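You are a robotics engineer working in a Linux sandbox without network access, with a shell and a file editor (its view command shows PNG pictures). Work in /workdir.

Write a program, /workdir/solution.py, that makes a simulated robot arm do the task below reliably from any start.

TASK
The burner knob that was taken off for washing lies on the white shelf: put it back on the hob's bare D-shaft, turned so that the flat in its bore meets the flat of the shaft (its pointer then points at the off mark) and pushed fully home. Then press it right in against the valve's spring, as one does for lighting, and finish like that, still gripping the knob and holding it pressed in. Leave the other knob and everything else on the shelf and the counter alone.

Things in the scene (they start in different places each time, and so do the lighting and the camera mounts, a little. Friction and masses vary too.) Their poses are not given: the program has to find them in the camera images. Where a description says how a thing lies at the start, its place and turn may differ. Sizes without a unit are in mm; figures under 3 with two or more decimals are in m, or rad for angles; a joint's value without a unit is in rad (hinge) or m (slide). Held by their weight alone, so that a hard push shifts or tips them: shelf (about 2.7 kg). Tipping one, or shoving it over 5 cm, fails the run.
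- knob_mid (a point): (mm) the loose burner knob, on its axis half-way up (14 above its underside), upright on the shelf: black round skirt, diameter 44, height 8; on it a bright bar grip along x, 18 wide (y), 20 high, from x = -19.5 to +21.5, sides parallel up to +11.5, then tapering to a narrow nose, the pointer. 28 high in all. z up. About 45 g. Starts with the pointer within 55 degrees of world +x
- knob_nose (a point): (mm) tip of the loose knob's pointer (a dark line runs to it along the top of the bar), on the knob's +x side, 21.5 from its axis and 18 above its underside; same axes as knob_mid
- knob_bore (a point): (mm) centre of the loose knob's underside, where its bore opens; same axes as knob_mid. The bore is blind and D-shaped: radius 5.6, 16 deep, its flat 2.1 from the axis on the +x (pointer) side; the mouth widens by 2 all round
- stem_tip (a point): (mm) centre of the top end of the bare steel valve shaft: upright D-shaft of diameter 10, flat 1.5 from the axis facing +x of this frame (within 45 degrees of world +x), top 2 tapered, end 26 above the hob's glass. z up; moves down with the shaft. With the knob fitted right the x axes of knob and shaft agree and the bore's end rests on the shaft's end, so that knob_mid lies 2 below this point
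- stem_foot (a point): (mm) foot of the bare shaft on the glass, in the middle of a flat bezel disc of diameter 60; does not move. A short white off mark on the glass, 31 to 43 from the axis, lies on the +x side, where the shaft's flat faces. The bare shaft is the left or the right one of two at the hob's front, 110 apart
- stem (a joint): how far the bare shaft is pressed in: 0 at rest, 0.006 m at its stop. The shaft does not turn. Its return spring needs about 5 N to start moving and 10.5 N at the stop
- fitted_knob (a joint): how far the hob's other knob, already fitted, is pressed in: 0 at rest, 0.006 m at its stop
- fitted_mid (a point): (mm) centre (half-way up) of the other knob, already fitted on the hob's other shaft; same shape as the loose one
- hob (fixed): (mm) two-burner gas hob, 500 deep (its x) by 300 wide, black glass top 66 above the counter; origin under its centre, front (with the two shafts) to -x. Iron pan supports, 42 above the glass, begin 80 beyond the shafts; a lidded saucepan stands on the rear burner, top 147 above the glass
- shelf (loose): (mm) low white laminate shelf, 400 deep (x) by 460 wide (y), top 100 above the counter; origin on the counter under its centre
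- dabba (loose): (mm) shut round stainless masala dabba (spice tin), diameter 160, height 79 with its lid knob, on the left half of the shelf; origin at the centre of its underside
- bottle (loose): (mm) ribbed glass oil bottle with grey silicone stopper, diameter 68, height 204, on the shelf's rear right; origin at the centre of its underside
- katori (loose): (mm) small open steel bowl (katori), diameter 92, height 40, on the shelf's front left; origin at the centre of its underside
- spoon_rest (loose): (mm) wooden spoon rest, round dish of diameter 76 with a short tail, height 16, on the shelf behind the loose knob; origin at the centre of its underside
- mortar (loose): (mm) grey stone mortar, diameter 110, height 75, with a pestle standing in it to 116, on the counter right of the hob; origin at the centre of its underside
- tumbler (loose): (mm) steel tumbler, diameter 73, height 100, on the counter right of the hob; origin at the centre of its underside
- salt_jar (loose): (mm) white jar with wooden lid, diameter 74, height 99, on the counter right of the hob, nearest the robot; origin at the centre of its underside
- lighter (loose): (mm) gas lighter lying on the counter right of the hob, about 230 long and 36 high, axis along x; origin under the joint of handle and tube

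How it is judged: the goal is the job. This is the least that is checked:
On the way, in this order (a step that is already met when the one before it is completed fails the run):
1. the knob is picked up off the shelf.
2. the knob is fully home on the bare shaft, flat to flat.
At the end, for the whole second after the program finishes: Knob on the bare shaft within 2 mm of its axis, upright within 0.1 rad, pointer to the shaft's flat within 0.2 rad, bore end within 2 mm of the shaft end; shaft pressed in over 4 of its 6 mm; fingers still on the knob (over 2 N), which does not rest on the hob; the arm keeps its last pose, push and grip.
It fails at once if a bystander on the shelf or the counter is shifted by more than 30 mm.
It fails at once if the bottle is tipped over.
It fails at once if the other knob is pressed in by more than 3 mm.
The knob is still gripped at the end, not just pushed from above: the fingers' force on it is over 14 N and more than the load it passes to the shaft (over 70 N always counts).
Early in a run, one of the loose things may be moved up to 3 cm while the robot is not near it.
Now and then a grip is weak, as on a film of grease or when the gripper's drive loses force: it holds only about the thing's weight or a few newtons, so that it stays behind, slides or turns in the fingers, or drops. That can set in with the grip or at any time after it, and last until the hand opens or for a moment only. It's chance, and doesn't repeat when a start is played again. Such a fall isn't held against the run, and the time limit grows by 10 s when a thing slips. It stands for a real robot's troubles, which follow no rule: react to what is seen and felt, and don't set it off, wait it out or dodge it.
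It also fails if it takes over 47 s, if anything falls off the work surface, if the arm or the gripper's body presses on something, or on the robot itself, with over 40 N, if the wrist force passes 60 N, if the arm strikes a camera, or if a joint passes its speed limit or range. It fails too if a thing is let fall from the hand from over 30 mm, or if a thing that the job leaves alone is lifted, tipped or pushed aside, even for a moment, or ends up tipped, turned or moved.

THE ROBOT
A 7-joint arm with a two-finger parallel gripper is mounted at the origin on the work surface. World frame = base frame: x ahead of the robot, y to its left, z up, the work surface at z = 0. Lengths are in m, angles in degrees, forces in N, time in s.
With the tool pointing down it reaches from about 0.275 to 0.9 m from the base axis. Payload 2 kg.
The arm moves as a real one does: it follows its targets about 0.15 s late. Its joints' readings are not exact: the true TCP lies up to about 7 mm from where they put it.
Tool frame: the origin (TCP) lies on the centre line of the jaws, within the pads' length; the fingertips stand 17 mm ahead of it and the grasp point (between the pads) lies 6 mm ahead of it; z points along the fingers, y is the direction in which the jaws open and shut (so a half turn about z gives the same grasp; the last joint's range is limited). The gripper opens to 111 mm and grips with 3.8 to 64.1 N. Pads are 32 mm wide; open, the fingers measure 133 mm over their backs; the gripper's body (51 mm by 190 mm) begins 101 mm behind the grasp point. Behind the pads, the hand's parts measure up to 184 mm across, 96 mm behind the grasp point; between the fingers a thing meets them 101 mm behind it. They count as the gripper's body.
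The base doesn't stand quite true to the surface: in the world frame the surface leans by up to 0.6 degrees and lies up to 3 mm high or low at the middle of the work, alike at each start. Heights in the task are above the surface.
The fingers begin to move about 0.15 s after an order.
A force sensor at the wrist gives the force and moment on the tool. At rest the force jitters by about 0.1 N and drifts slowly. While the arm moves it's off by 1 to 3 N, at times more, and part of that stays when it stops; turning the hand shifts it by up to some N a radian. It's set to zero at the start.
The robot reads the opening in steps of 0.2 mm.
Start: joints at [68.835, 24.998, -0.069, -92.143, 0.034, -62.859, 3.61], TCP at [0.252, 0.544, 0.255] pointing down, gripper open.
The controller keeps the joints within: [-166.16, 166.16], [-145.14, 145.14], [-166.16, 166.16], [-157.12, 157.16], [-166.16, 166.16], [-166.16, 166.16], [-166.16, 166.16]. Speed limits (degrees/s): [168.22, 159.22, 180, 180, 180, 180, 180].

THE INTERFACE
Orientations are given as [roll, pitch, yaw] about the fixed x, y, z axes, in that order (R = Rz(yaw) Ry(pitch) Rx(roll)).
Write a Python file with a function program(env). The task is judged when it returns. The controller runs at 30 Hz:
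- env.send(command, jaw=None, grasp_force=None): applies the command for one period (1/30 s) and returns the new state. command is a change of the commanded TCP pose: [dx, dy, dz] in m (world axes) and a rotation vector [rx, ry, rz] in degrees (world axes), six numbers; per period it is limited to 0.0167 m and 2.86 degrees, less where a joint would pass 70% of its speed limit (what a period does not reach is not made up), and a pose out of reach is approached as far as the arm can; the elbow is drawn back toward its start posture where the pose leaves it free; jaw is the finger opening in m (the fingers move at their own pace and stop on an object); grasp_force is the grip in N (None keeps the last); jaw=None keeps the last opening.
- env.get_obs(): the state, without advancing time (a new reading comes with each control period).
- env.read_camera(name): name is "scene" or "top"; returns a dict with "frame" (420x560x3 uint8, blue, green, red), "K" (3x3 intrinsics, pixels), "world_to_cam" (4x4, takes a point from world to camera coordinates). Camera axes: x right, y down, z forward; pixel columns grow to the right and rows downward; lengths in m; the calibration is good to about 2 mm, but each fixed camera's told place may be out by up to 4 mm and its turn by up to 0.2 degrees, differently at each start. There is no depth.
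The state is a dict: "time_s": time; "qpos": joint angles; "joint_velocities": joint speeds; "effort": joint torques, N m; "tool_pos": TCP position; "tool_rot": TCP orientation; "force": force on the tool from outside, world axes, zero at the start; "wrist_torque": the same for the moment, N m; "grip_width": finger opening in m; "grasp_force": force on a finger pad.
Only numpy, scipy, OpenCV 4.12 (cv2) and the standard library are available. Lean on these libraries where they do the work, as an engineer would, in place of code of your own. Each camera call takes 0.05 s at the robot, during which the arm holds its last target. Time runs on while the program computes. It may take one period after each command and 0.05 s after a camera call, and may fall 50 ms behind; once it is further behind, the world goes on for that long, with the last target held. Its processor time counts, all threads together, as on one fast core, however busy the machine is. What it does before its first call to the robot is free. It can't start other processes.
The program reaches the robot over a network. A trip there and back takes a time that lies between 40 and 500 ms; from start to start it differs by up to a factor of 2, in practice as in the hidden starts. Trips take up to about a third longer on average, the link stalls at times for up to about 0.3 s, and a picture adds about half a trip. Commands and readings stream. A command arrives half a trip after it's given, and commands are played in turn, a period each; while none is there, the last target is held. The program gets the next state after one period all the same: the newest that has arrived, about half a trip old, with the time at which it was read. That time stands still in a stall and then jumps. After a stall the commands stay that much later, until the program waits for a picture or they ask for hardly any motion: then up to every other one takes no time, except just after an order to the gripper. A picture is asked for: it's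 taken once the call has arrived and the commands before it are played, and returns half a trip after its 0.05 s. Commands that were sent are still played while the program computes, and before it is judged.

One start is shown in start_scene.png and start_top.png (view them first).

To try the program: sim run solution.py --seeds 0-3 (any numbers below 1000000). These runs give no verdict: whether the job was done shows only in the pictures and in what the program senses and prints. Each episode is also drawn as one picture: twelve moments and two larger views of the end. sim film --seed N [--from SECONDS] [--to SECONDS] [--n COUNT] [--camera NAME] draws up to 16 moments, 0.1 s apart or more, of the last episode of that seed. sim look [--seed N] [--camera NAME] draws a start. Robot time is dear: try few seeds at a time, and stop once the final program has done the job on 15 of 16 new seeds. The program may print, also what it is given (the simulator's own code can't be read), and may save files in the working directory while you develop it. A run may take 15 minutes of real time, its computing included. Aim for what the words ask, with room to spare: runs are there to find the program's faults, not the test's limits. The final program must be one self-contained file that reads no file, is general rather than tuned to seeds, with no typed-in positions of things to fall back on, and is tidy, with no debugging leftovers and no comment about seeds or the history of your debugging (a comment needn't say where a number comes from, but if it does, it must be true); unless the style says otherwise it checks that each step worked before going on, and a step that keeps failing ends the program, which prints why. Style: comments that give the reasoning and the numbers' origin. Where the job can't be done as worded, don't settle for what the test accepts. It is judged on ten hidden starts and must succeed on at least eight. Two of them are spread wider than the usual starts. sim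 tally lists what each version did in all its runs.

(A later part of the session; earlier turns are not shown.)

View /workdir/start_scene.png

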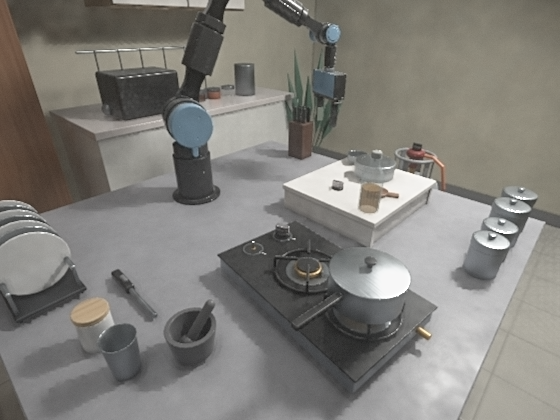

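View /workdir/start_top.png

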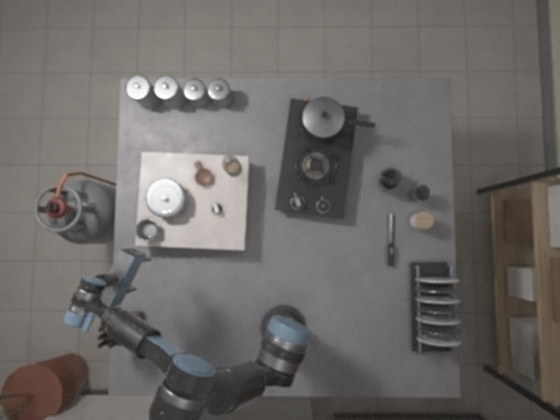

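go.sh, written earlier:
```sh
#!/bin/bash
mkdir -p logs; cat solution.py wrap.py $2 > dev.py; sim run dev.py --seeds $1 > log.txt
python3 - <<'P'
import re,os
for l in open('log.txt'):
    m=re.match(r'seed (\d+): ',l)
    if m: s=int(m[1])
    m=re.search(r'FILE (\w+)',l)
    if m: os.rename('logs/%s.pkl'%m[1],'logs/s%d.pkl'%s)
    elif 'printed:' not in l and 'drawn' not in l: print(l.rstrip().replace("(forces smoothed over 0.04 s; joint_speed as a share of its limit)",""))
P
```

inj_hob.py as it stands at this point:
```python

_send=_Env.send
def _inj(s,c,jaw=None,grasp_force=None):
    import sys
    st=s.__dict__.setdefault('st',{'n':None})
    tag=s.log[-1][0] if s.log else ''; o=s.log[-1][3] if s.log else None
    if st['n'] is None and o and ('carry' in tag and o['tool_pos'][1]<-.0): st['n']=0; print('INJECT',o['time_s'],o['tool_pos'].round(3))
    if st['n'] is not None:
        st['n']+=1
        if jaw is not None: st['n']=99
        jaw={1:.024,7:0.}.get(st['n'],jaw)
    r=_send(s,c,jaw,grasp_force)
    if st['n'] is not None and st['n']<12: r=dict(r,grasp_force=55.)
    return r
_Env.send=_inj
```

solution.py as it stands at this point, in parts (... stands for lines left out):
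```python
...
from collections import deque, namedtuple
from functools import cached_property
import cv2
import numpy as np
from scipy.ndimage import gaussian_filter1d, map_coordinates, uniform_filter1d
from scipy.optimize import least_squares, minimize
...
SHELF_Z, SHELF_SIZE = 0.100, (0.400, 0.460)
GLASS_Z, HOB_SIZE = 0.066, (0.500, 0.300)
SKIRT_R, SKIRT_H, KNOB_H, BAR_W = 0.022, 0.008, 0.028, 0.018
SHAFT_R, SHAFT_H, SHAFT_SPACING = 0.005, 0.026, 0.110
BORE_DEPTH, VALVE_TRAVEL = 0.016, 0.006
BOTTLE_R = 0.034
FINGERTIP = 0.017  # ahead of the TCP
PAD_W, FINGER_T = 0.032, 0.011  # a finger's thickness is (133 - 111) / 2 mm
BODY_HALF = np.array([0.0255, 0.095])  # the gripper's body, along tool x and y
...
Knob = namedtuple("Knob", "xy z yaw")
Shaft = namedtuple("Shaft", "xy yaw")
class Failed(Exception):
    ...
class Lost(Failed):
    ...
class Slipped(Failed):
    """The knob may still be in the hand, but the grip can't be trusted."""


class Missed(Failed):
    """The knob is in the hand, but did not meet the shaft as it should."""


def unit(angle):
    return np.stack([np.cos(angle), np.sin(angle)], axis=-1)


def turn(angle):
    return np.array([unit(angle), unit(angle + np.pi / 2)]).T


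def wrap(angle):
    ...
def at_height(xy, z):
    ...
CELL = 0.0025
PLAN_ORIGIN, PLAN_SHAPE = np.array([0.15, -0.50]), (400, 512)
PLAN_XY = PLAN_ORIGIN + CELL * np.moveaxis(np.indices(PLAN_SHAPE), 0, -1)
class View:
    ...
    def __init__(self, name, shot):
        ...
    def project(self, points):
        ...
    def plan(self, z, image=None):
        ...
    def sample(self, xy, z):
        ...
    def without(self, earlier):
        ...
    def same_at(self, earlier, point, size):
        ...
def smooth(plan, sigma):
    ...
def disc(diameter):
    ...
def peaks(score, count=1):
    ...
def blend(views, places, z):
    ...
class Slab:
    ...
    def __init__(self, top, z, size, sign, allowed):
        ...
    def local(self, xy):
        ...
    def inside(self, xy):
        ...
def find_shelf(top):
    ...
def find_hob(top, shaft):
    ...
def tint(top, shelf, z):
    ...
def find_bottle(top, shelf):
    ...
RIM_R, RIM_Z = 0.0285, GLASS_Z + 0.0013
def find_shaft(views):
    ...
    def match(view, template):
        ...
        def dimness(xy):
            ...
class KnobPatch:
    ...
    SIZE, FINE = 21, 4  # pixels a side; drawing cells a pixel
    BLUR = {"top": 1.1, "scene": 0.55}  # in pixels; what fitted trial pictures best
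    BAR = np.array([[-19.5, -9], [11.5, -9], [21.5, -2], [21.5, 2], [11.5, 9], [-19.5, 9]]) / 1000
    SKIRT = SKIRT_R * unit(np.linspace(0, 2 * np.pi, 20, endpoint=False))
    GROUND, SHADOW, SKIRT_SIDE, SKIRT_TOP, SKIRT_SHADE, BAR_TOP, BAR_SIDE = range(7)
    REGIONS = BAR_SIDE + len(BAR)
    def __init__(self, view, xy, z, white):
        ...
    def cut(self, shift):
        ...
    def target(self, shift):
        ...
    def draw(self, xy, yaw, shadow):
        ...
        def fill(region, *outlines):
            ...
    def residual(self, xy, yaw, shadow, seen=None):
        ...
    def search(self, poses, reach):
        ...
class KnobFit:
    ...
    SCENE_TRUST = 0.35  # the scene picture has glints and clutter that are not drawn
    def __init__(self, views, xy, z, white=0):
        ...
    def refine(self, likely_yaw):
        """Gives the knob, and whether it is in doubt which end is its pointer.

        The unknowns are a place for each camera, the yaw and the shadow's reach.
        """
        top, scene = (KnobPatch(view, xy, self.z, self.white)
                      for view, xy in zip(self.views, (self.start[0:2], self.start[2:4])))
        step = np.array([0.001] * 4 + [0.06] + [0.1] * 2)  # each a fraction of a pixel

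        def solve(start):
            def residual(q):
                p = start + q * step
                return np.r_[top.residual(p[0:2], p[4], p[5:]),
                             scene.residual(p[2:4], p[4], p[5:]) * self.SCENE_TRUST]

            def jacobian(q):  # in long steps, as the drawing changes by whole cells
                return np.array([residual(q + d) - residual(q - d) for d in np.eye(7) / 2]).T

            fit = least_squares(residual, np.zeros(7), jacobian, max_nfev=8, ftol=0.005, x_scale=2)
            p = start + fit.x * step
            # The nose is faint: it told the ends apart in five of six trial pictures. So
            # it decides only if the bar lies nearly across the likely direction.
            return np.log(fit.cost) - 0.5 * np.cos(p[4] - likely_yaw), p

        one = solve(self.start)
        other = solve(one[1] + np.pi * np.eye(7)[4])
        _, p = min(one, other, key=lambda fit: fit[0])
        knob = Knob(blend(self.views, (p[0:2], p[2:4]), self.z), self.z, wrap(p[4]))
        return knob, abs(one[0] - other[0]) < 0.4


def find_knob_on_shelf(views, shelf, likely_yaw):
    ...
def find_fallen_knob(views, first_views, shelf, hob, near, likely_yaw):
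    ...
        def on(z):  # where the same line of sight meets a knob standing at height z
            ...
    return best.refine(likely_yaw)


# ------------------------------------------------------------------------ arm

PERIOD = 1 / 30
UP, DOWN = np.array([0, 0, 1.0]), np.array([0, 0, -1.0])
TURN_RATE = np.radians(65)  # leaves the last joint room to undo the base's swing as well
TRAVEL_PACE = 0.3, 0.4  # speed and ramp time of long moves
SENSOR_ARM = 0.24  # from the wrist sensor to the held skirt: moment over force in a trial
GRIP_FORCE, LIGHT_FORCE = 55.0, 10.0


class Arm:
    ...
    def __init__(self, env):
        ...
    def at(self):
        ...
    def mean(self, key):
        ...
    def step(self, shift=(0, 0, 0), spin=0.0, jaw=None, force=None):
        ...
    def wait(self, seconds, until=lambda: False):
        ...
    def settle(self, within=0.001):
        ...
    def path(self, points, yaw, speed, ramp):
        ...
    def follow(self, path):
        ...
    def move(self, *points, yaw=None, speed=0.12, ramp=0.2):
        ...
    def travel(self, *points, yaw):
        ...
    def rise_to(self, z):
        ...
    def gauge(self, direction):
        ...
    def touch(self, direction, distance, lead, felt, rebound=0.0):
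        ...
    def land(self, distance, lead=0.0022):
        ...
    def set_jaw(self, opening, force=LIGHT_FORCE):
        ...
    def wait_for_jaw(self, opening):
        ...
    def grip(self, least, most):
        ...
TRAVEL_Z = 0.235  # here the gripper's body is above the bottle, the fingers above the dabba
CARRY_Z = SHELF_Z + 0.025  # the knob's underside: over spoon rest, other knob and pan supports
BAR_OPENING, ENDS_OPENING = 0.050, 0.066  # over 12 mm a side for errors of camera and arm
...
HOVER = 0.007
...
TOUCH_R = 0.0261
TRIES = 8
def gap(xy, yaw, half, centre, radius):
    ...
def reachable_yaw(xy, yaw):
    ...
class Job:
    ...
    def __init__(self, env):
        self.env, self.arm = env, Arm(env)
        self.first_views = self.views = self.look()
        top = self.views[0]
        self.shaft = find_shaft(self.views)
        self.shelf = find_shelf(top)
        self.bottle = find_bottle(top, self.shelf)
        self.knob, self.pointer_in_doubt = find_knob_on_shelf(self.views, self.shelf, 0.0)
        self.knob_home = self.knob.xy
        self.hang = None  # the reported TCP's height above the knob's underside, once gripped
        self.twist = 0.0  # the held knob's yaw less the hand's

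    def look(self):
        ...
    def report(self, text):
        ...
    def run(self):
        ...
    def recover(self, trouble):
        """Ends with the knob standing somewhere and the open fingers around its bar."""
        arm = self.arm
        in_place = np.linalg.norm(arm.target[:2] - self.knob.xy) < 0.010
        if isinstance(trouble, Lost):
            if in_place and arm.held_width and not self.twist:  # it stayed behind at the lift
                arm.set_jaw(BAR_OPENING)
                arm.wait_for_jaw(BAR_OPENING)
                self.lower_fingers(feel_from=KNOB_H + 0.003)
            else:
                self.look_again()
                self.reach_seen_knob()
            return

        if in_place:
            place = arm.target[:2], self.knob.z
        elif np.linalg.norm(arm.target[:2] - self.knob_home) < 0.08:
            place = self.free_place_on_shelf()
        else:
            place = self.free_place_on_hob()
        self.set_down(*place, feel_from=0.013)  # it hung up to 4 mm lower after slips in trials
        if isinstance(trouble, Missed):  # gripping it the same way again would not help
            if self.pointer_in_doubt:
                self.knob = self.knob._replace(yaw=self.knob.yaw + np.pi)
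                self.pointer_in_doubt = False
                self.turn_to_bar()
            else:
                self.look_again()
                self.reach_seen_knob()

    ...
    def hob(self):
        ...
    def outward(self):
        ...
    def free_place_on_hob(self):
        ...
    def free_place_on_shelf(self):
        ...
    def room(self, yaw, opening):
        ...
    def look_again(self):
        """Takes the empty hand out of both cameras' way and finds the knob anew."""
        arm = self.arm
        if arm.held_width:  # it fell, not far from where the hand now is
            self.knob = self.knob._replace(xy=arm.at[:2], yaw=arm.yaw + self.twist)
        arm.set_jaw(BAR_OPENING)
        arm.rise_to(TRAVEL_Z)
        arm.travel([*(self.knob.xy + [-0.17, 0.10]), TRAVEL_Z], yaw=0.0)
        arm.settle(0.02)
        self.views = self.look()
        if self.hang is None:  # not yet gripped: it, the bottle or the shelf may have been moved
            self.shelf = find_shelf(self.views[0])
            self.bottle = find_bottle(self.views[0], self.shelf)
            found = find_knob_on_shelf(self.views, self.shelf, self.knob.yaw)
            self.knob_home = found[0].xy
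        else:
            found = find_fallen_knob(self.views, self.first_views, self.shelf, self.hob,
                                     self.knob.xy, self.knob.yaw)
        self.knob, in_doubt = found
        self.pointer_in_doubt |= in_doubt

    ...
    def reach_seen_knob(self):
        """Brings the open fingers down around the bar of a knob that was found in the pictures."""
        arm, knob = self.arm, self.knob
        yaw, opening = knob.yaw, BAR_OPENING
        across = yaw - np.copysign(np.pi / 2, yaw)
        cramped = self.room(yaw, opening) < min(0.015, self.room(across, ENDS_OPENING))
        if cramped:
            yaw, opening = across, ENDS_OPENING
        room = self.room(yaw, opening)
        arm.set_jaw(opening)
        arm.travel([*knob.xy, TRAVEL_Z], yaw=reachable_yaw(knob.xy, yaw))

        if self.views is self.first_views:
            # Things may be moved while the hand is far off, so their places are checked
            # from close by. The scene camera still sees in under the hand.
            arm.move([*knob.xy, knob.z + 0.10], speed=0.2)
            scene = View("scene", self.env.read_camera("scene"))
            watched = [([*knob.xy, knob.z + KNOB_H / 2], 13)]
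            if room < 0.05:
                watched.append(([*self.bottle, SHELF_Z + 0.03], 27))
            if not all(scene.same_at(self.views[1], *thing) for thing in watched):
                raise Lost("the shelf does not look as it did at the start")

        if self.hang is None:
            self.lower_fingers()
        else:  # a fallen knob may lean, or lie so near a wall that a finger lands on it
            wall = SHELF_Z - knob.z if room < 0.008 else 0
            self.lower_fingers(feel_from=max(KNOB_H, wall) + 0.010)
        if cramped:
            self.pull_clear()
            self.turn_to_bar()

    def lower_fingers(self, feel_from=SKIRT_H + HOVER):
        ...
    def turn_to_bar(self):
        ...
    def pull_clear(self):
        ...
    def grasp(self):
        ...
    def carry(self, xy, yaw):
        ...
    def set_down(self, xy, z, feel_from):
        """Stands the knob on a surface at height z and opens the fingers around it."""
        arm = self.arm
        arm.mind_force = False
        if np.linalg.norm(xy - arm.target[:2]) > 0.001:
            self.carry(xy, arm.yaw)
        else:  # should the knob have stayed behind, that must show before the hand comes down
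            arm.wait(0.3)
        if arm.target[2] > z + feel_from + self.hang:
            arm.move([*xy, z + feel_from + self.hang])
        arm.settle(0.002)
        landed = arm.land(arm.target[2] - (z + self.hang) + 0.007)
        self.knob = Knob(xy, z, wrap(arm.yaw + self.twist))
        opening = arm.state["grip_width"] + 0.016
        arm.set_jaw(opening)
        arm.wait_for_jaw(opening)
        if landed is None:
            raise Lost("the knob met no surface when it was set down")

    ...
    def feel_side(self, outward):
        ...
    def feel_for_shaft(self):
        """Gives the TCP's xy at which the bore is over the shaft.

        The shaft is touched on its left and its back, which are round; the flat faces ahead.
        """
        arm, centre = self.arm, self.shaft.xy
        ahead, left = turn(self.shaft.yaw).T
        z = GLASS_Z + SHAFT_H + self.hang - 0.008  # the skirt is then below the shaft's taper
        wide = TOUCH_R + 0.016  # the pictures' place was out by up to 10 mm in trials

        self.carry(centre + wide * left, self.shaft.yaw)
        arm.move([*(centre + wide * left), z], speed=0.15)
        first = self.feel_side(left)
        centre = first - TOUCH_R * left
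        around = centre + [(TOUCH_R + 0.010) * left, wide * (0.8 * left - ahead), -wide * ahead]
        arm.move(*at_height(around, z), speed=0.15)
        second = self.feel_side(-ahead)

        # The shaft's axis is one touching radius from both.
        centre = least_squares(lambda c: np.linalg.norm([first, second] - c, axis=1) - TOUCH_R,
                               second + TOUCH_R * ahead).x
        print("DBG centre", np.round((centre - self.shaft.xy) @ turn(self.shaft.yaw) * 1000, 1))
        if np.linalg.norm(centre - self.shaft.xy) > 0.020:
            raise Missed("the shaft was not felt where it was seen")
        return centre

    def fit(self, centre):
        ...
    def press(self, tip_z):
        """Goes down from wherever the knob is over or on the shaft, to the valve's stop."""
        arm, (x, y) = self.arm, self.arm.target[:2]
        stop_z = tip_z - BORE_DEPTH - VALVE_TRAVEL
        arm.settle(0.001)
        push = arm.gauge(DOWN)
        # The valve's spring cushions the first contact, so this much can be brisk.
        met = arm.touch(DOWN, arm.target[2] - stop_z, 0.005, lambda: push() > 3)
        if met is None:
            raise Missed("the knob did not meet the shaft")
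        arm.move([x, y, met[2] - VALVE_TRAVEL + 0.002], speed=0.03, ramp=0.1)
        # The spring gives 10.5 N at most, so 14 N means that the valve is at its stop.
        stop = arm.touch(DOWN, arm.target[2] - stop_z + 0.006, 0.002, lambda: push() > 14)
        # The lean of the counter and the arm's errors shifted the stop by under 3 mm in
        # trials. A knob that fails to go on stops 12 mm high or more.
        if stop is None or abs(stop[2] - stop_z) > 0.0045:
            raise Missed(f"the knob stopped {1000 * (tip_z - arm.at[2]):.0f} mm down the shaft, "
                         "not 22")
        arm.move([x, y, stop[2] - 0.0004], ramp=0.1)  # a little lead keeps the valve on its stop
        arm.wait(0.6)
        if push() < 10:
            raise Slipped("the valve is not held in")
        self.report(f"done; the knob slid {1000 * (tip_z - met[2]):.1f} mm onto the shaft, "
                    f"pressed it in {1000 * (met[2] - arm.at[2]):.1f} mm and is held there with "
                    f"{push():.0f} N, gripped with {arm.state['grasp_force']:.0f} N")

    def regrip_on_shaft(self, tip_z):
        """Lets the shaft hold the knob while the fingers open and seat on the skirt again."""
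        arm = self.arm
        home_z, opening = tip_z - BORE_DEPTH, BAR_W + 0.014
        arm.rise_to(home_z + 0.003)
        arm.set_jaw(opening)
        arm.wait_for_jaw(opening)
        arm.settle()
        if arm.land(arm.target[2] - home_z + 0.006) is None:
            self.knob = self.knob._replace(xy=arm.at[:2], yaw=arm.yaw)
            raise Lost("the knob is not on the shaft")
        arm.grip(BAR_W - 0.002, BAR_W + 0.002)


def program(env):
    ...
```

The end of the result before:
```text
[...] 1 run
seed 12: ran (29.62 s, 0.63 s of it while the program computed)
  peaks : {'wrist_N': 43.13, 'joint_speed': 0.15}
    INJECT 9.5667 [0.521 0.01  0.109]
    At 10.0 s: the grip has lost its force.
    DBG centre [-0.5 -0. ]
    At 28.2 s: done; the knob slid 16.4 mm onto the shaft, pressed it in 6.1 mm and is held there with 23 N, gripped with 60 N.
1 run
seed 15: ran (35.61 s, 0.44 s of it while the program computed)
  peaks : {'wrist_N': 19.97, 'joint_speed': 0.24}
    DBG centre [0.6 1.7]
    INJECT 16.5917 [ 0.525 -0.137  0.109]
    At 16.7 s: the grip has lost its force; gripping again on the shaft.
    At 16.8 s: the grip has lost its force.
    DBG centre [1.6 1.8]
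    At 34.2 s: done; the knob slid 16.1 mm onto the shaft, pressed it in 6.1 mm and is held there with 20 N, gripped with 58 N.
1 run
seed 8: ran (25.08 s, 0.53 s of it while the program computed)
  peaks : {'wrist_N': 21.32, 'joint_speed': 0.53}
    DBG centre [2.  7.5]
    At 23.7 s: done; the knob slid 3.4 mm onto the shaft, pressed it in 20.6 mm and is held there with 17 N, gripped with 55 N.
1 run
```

```bash
cd /workdir; python3 - <<'E'
import pickle,numpy as np,cv2
np.set_printoptions(linewidth=200,suppress=True,precision=1,floatmode='fixed')
L,P=pickle.load(open('logs/s8.pkl','rb'))
for l in [l for l in L if 'press' in l[0]][::5]:
    o=l[3];print('%.2f'%o['time_s'],l[0][-20:],o['tool_pos']*1000,o['force'],o['wrist_torque']*1000,'%.1f %.1f'%(o['grip_width']*1000,o['grasp_force']))
for s in (16,19,20,21,22,23,24,25,26,27):
    L,P=pickle.load(open('logs/s%d.pkl'%s,'rb')); p=[l[3] for l in L if 'press/touch' in l[0]]
    M=np.array([o['wrist_torque'][:2] for o in p]); F=np.array([o['force'][2] for o in p]); F-=F[0]
    print(s,'side N while Fz<9:',(np.linalg.norm(M-M[0],axis=1)[F<9].max()/.24).round(1),end='; ')
im=[]
for s in (6,9,13):
    L,P=pickle.load(open('logs/s%d.pkl'%s,'rb'))
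    im.append(np.hstack([cv2.resize(P[3][2]['frame'][140:260,180:360],None,fx=5,fy=5,interpolation=2),cv2.resize(P[4][2]['frame'][160:280,200:380],None,fx=5,fy=5,interpolation=2)]))
cv2.imwrite('c.png',np.vstack(im))
E
```

View /workdir/c.png

```text
16.75 it/press/settle/wait [ 491.5 -159.6  126.3] [-2.5  6.0  0.3] [ -7.8  22.9 -52.8] 17.9 55.0
16.91 it/press/settle/wait [ 502.8 -160.2  125.2] [-2.0  6.2 -0.3] [ 12.1 -38.1 -53.2] 17.9 55.0
17.08 it/press/settle/wait [ 508.8 -160.1  120.9] [-1.9  6.3 -0.4] [ 12.4 -31.4 -67.2] 17.9 55.0
17.26 it/press/settle/wait [ 509.2 -160.0  120.3] [-2.2  6.8 -0.5] [ 12.4  -1.0 -60.8] 17.9 55.0
17.40 fit/press/touch [ 509.6 -159.8  120.4] [-2.1  6.5 -0.6] [ 24.1  -7.3 -49.9] 17.9 55.0
17.59 fit/press/touch [ 510.1 -159.8  120.5] [-2.5  6.1 -0.6] [  9.5  23.7 -59.3] 17.9 55.0
17.76 fit/press/touch [ 511.3 -160.2  119.1] [-2.1  6.5 -0.5] [ 11.0 -26.9 -42.6] 17.9 55.0
17.92 fit/press/touch [ 510.3 -160.2  116.5] [-2.1  5.6 -0.8] [ 18.7   8.0 -52.4] 17.9 55.0
18.09 fit/press/touch [ 509.3 -160.2  114.4] [-4.6  6.4  2.9] [ 58.3 679.4 -64.8] 17.9 55.0
18.25 it/press/move/follow [ 507.8 -160.0  111.3] [-7.4  6.3  4.3] [  95.0 1331.1  -70.5] 17.9 55.0
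18.43 it/press/move/follow [ 507.8 -159.9  111.2] [-6.5  5.6 -2.1] [ -50.3 1099.5  -55.8] 17.9 55.0
18.58 fit/press/touch [ 507.9 -159.9  111.4] [-8.3  6.2  0.2] [   9.6 1548.0  -67.2] 17.9 55.0
18.76 fit/press/touch [ 507.9 -160.0  110.6] [-9.6  6.4  1.9] [ 118.4 1885.7  -60.5] 17.9 55.0
18.93 fit/press/touch [ 507.8 -160.1  109.7] [-10.1   6.9   2.6] [ 122.4 1952.3  -66.5] 17.9 55.0
19.08 fit/press/touch [ 507.8 -160.1  108.9] [-10.2   6.7   3.2] [ 116.3 1940.8  -56.5] 17.9 55.0
19.26 fit/press/touch [ 507.7 -160.0  107.9] [-10.3   6.6   4.4] [ 103.7 1957.6  -64.5] 17.9 55.0
19.41 fit/press/touch [ 507.7 -160.1  107.3] [-10.7   7.3   5.3] [ 238.7 2042.3  -62.2] 17.9 55.0
19.59 fit/press/touch [ 507.7 -160.1  106.4] [-10.8   7.1   5.4] [ 200.1 2093.2  -64.7] 17.9 55.0
19.74 fit/press/touch [ 507.6 -160.1  105.5] [-10.5   6.2  -0.7] [ -41.2 1858.3  -57.5] 17.9 55.0
19.92 fit/press/touch [ 507.6 -160.1  104.8] [-10.9   6.8   4.8] [ 134.9 2075.0  -57.9] 17.9 55.0
20.07 fit/press/touch [ 507.6 -160.1  104.0] [-11.2   7.2   5.5] [ 231.6 2069.4  -68.7] 17.9 55.0
20.24 fit/press/touch [ 507.6 -160.1  103.3] [-11.1   6.9   5.7] [ 230.1 2122.4  -67.8] 17.9 55.0
20.42 fit/press/touch [ 507.6 -160.1  102.6] [-11.3   6.9   6.4] [ 209.8 2145.9  -64.3] 17.9 55.0
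20.52 fit/press/touch [ 507.6 -160.1  102.1] [-11.5   6.7   6.8] [ 233.4 2182.1  -62.6] 17.9 55.0
20.76 fit/press/touch [ 507.6 -160.1  101.3] [-11.6   6.8   5.7] [ 198.6 2146.3  -52.8] 17.9 55.0
20.91 fit/press/touch [ 507.6 -160.1  101.0] [-11.0   6.6   5.6] [ 166.2 2129.2  -66.6] 17.9 55.0
21.07 fit/press/touch [ 507.6 -160.1  100.7] [-11.6   7.2   5.9] [ 236.9 2135.5  -66.9] 17.9 55.0
21.26 fit/press/touch [ 507.6 -160.1   99.8] [-11.2   6.8   6.4] [ 222.5 2154.9  -61.1] 17.9 55.0
21.42 fit/press/touch [ 507.6 -160.1   99.2] [-11.4   6.8   6.9] [ 214.9 2205.6  -66.6] 17.9 55.0
21.59 fit/press/touch [ 507.6 -160.1   98.5] [-11.6   7.0   7.4] [ 238.3 2222.6  -63.4] 17.9 55.0
21.76 fit/press/touch [ 507.6 -160.1   97.9] [-11.7   7.1   8.0] [ 267.4 2262.2  -58.9] 17.9 55.0
21.93 fit/press/touch [ 507.6 -160.1   97.3] [-11.7   7.0   8.7] [ 289.1 2275.7  -68.6] 17.9 55.0
22.09 fit/press/touch [ 507.6 -160.1   96.7] [-11.7   7.2   9.3] [ 301.6 2298.5  -63.6] 17.9 55.0
22.25 fit/press/touch [ 507.6 -160.1   96.1] [-11.9   6.8   7.3] [ 213.0 2280.7  -52.2] 17.9 55.0
22.43 fit/press/touch [ 507.5 -160.1   95.4] [-11.7   7.0   8.4] [ 268.4 2253.1  -59.9] 17.9 55.0
22.58 fit/press/touch [ 507.5 -160.1   94.9] [-11.8   7.3   9.1] [ 294.6 2293.8  -64.7] 17.9 55.0
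22.76 fit/press/touch [ 507.5 -160.1   94.3] [-11.8   7.2   9.5] [ 329.8 2302.2  -79.8] 17.9 55.0
22.92 fit/press/touch [ 507.5 -160.1   93.9] [-12.6   8.0  16.2] [ 535.1 2438.6  -67.4] 17.9 55.0
23.08 it/press/move/follow [ 507.5 -160.1   93.9] [-12.9   8.5  18.8] [ 598.9 2558.9  -70.2] 17.9 55.0
23.26 fit/press/wait [ 507.5 -160.1   93.9] [-12.2   8.1  17.2] [ 508.8 2407.8  -62.5] 17.9 55.0
23.41 fit/press/wait [ 507.5 -160.1   93.9] [-12.2   8.1  17.1] [ 522.1 2387.9  -76.1] 17.9 55.0
23.59 fit/press/wait [ 507.5 -160.1   93.9] [-12.1   7.9  16.9] [ 468.1 2364.9  -77.2] 17.9 55.0
16 side N while Fz<9: 1.6; 19 side N while Fz<9: 1.8; 20 side N while Fz<9: 1.9; 21 side N while Fz<9: 1.8; 22 side N while Fz<9: 1.4; 23 side N while Fz<9: 2.0; 24 side N while Fz<9: 1.7; 25 side N while Fz<9: 1.8; 26 side N while Fz<9: 1.8; 27 side N while Fz<9: 1.8;
```

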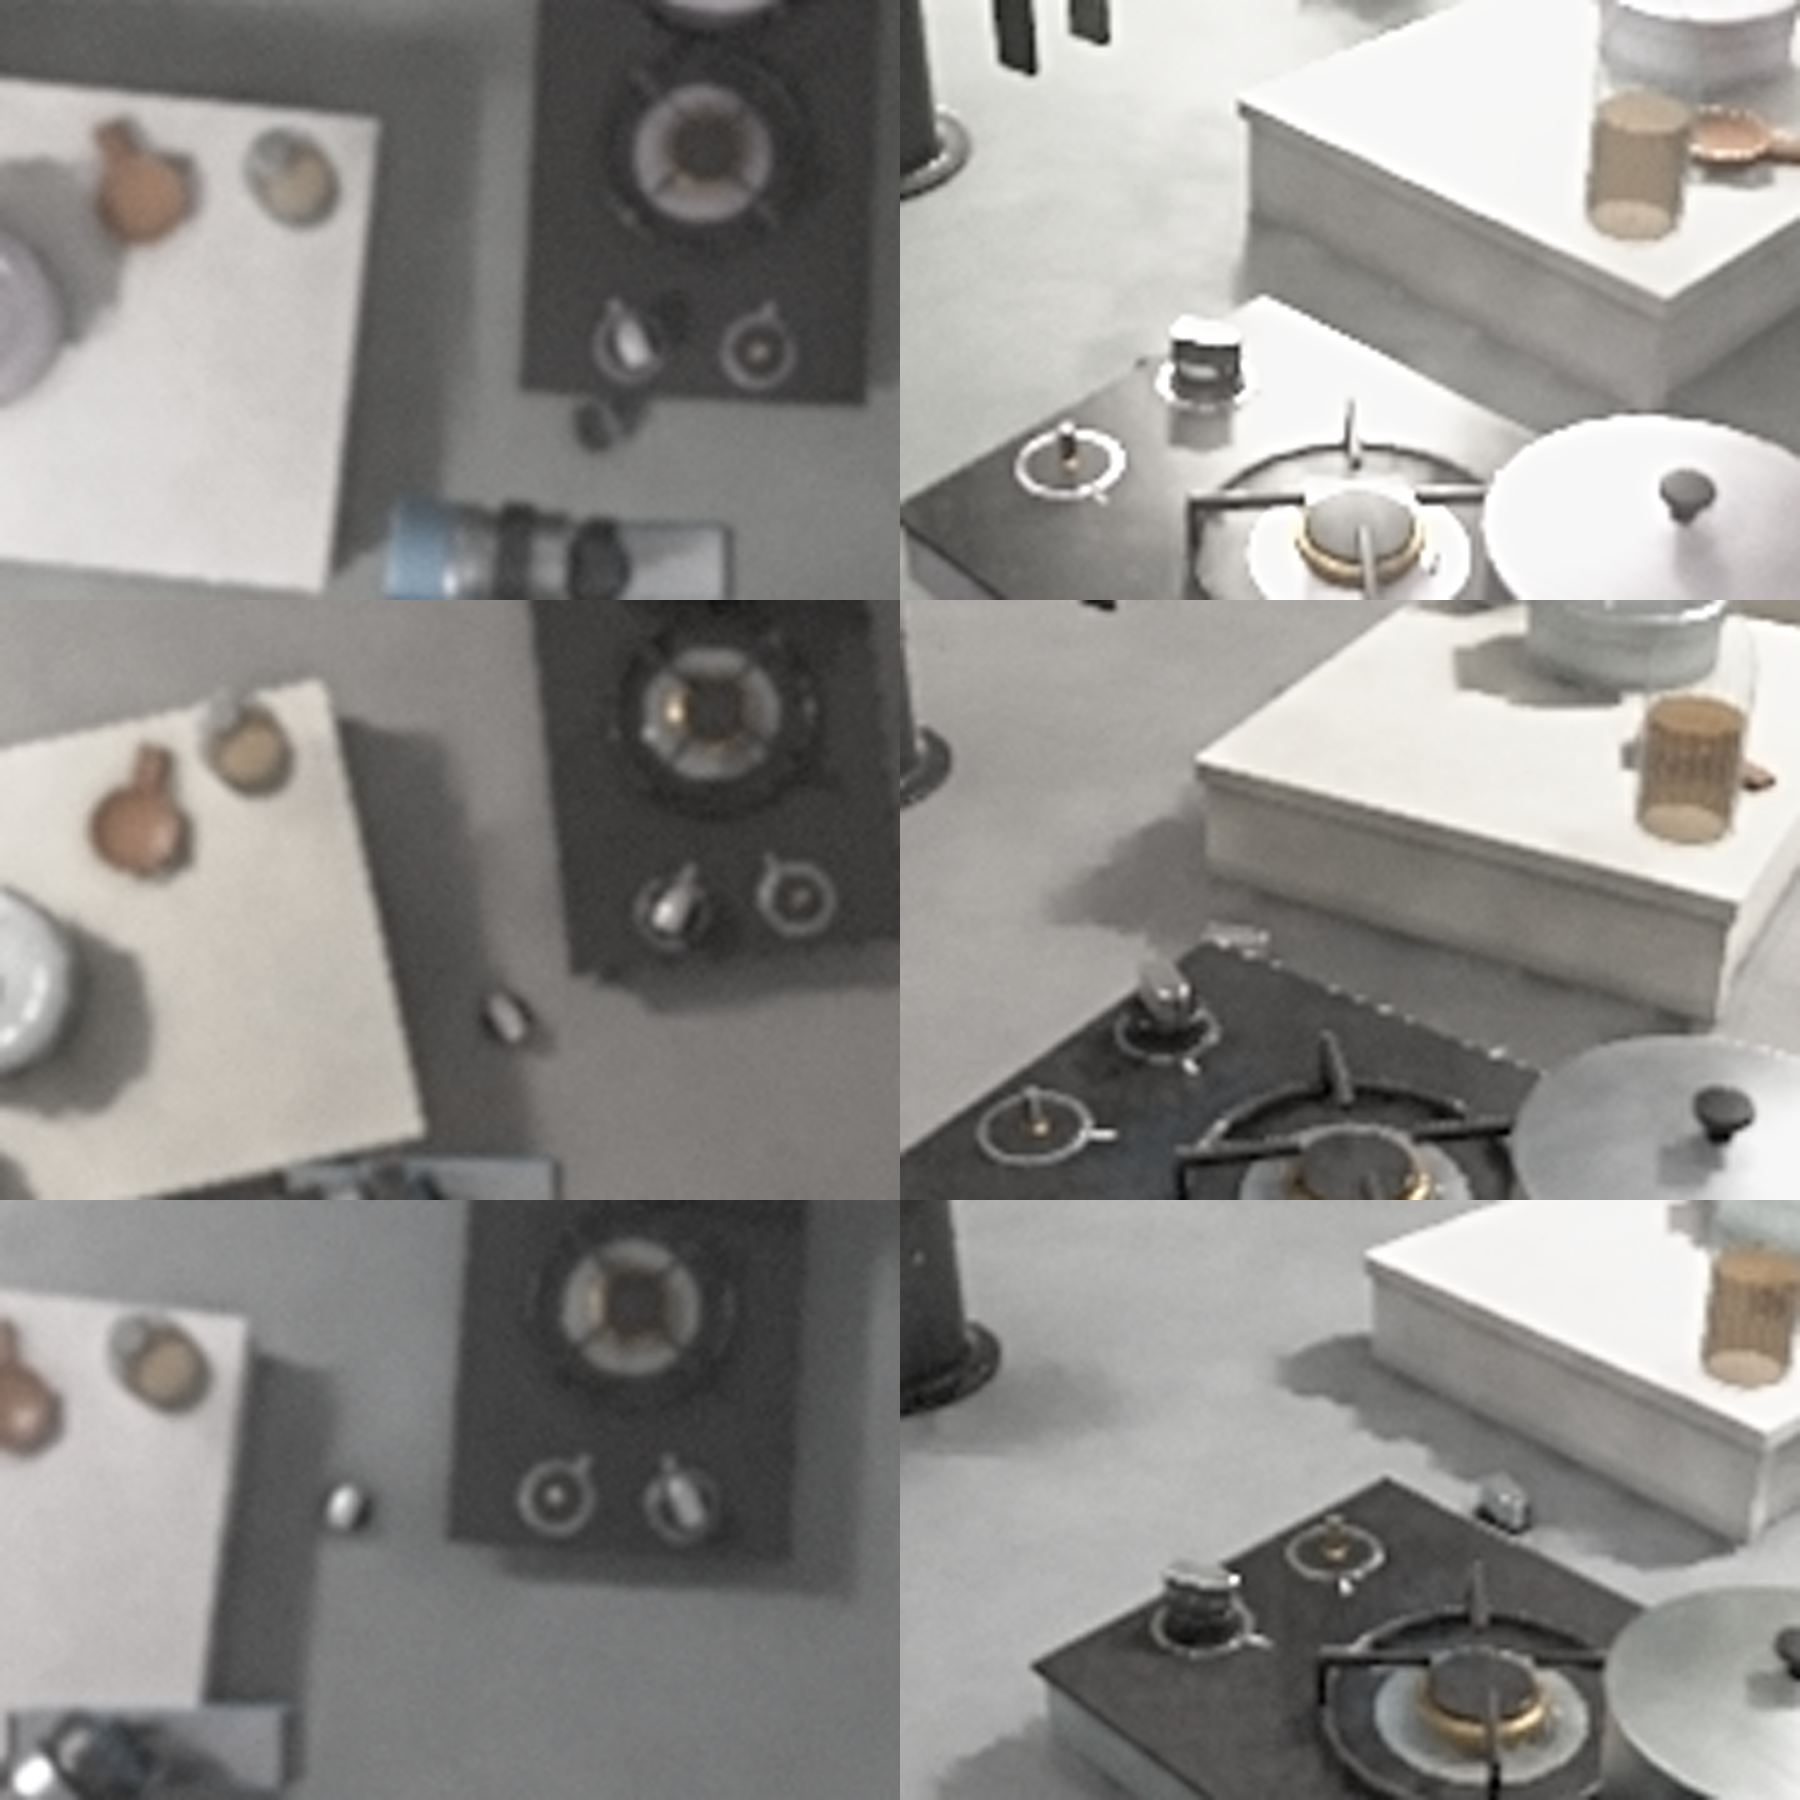

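```bash
cd /workdir; python3 - <<'E'
s=open('solution.py').read()
def rep(a,b):
    global s
    assert s.count(a)==1,a
    s=s.replace(a,b)
rep('''

def unit(angle):''','''

class Reversed(Missed):
    """The knob came onto the shaft back to front."""


def unit(angle):''')
rep('''        """Gives the knob, and whether it is in doubt which end is its pointer.

        The unknowns are a place for each camera, the yaw and the shadow's reach.
        """''','''        """Gives the knob. The unknowns are a place for each camera, the yaw and the shadow."""''')
rep('''        knob = Knob(blend(self.views, (p[0:2], p[2:4]), self.z), self.z, wrap(p[4]))
        return knob, abs(one[0] - other[0]) < 0.4
''','''        return Knob(blend(self.views, (p[0:2], p[2:4]), self.z), self.z, wrap(p[4]))
''')
rep("self.knob, self.pointer_in_doubt = find_knob_on_shelf(self.views, self.shelf, 0.0)","self.knob = find_knob_on_shelf(self.views, self.shelf, likely_yaw=0.0)")
rep('''        if isinstance(trouble, Missed):  # gripping it the same way again would not help
            if self.pointer_in_doubt:
                self.knob = self.knob._replace(yaw=self.knob.yaw + np.pi)
                self.pointer_in_doubt = False
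                self.turn_to_bar()
            else:
                self.look_again()
                self.reach_seen_knob()
''','''        if isinstance(trouble, Reversed):
            self.knob = self.knob._replace(yaw=wrap(self.knob.yaw + np.pi))
            self.turn_to_bar()
        elif isinstance(trouble, Missed):  # gripping it in the same place would not help
            self.look_again()
            self.reach_seen_knob()
''')
rep("feel_from=0.013)  # it hung up to 4 mm lower after slips in trials","feel_from=0.016)  # it may have slid down most of its 20 mm bar")
rep('''            found = find_knob_on_shelf(self.views, self.shelf, self.knob.yaw)
            self.knob_home = found[0].xy
        else:
            found = find_fallen_knob(self.views, self.first_views, self.shelf, self.hob,
                                     self.knob.xy, self.knob.yaw)
        self.knob, in_doubt = found
        self.pointer_in_doubt |= in_doubt
''','''            self.knob = find_knob_on_shelf(self.views, self.shelf, self.knob.yaw)
            self.knob_home = self.knob.xy
        else:
            self.knob = find_fallen_knob(self.views, self.first_views, self.shelf, self.hob,
                                         self.knob.xy, self.knob.yaw)
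''')
rep("np.radians(65)  # leaves the last joint room to undo the base's swing as well","np.radians(78)  # under the 2.86 degrees a period, so that no command is cut")
rep('''        push = arm.gauge(DOWN)
        # The valve's spring cushions''','''        push = arm.gauge(DOWN)
        back, right = (arm.gauge(np.r_[axis, 0]) for axis in turn(self.shaft.yaw).T)

        def at_stop():
            # In trials a knob the right way round went on with 2 N sideways at most. One
            # back to front could be forced on too, but pushed the hand back with 8 N.
            if back() > 5:
                raise Reversed("the shaft pushes the knob back, so its flat is on the wrong side")
            if np.hypot(back(), right()) > 6:
                raise Missed("the knob binds on the shaft")
            return push() > 14  # the spring gives 10.5 N at most

        # The valve's spring cushions''')
rep('''        # The spring gives 10.5 N at most, so 14 N means that the valve is at its stop.
        stop = arm.touch(DOWN, arm.target[2] - stop_z + 0.006, 0.002, lambda: push() > 14)''','''        stop = arm.touch(DOWN, arm.target[2] - stop_z + 0.006, 0.002, at_stop)''')
rep("A knob that fails to go on stops 12 mm high or more.","A knob that sits on the shaft's end stops 12 mm high or more.")
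rep('''        arm.rise_to(home_z + 0.003)
        arm.set_jaw(opening)
''','''        arm.set_jaw(opening)
        arm.rise_to(home_z + 0.003)
''')
rep('''        print("DBG centre", np.round((centre - self.shaft.xy) @ turn(self.shaft.yaw) * 1000, 1))
''','')
open('solution.py','w').write(s)
E
cat > inj_flip.py <<'E'

_f=find_knob_on_shelf
def find_knob_on_shelf(v,s,likely_yaw):
    k=_f(v,s,likely_yaw); return k._replace(yaw=wrap(k.yaw+np.pi))
E
# a knob that has been moved since the first pictures: shift the first pictures' knob estimate and spoil the comparison once
cat > inj_moved.py <<'E'

_f=find_knob_on_shelf; _n=[]
def find_knob_on_shelf(v,s,likely_yaw):
    k=_f(v,s,likely_yaw); _n.append(1)
    if len(_n)>1: return k
    d=np.array([.015,-.02]); sc=v[1]
    uv=sc.project([*(k.xy+d),.114])-sc.project([*k.xy,.114])
    sc.gray=cv2.warpAffine(sc.gray,np.float32([[1,0,uv[0]],[0,1,uv[1]]]),(560,420))
    return k._replace(xy=k.xy+d)
E
sed "s/'carry' in tag and o\['tool_pos'\]\[1\]<-.0)/'feel_for_shaft\/move' in tag)/; s/1:.024,7:0./1:.03,14:0./; s/<12/<18/" inj_hob.py > inj_hob2.py; grep -n "INJECT\|jaw={" inj_hob2.py
./go.sh 15 inj_sag.py; ./go.sh 8 inj_flip.py; ./go.sh 21 inj_moved.py; ./go.sh 12,25 inj_hob2.py
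```

```text
7:    if st['n'] is None and o and ('feel_for_shaft/move' in tag): st['n']=0; print('INJECT',o['time_s'],o['tool_pos'].round(3))
11:        jaw={1:.03,14:0.}.get(st['n'],jaw)
seed 15: stopped at 47.00 s: out of time (47.0 s, 0.73 s of it while the program computed)
  peaks : {'wrist_N': 20.69, 'joint_speed': 0.45}
    At 7.5 s: the grip has lost its force.
    INJECT 20.5333 [ 0.526 -0.137  0.11 ]
    At 20.7 s: the grip has lost its force; gripping again on the shaft.
    At 24.4 s: the knob did not meet the shaft.
1 run
seed 8: ran (45.55 s, 0.68 s of it while the program computed)
  peaks : {'wrist_N': 21.61, 'joint_speed': 0.53}
    At 17.8 s: the shaft pushes the knob back, so its flat is on the wrong side.
    At 44.2 s: done; the knob slid 16.7 mm onto the shaft, pressed it in 4.8 mm and is held there with 13 N, gripped with 55 N.
1 run
seed 21: ran (26.54 s, 1.32 s of it while the program computed)
  peaks : {'wrist_N': 24.41, 'joint_speed': 0.18}
    At 2.9 s: the shelf does not look as it did at the start.
    At 25.1 s: done; the knob slid 17.4 mm onto the shaft, pressed it in 6.0 mm and is held there with 19 N, gripped with 62 N.
1 run
seed 12: ran (45.43 s, 4.4 s of it while the program computed)
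  peaks : {'wrist_N': 36.08, 'joint_speed': 0.23}
    INJECT 8.6083 [0.524 0.04  0.151]
    At 9.2 s: the grip has lost its force.
    At 9.6 s: the knob has left the fingers.
    At 15.5 s: the fingers came down on something.
    At 21.1 s: the fingers came down on something.
    At 26.9 s: the fingers came down on something.
    At 32.5 s: the fingers came down on something.
    At 38.3 s: the fingers came down on something.
    At 43.9 s: the fingers came down on something.
    Giving up: 8 tries did not do it; in the last, the fingers came down on something.
seed 25: stopped at 57.00 s: out of time (57.0 s, 4.09 s of it while the program computed)
  peaks : {'wrist_N': 23.97, 'joint_speed': 0.52}
    At 8.9 s: the grip has lost its force.
    INJECT 15.7167 [ 0.482 -0.108  0.149]
    At 16.3 s: the grip has lost its force.
    At 16.5 s: the knob has left the fingers.
    At 26.2 s: the fingers met something wider than the bar.
    At 37.2 s: the fingers met something wider than the bar.
    At 47.6 s: the fingers met something wider than the bar.
2 run
```

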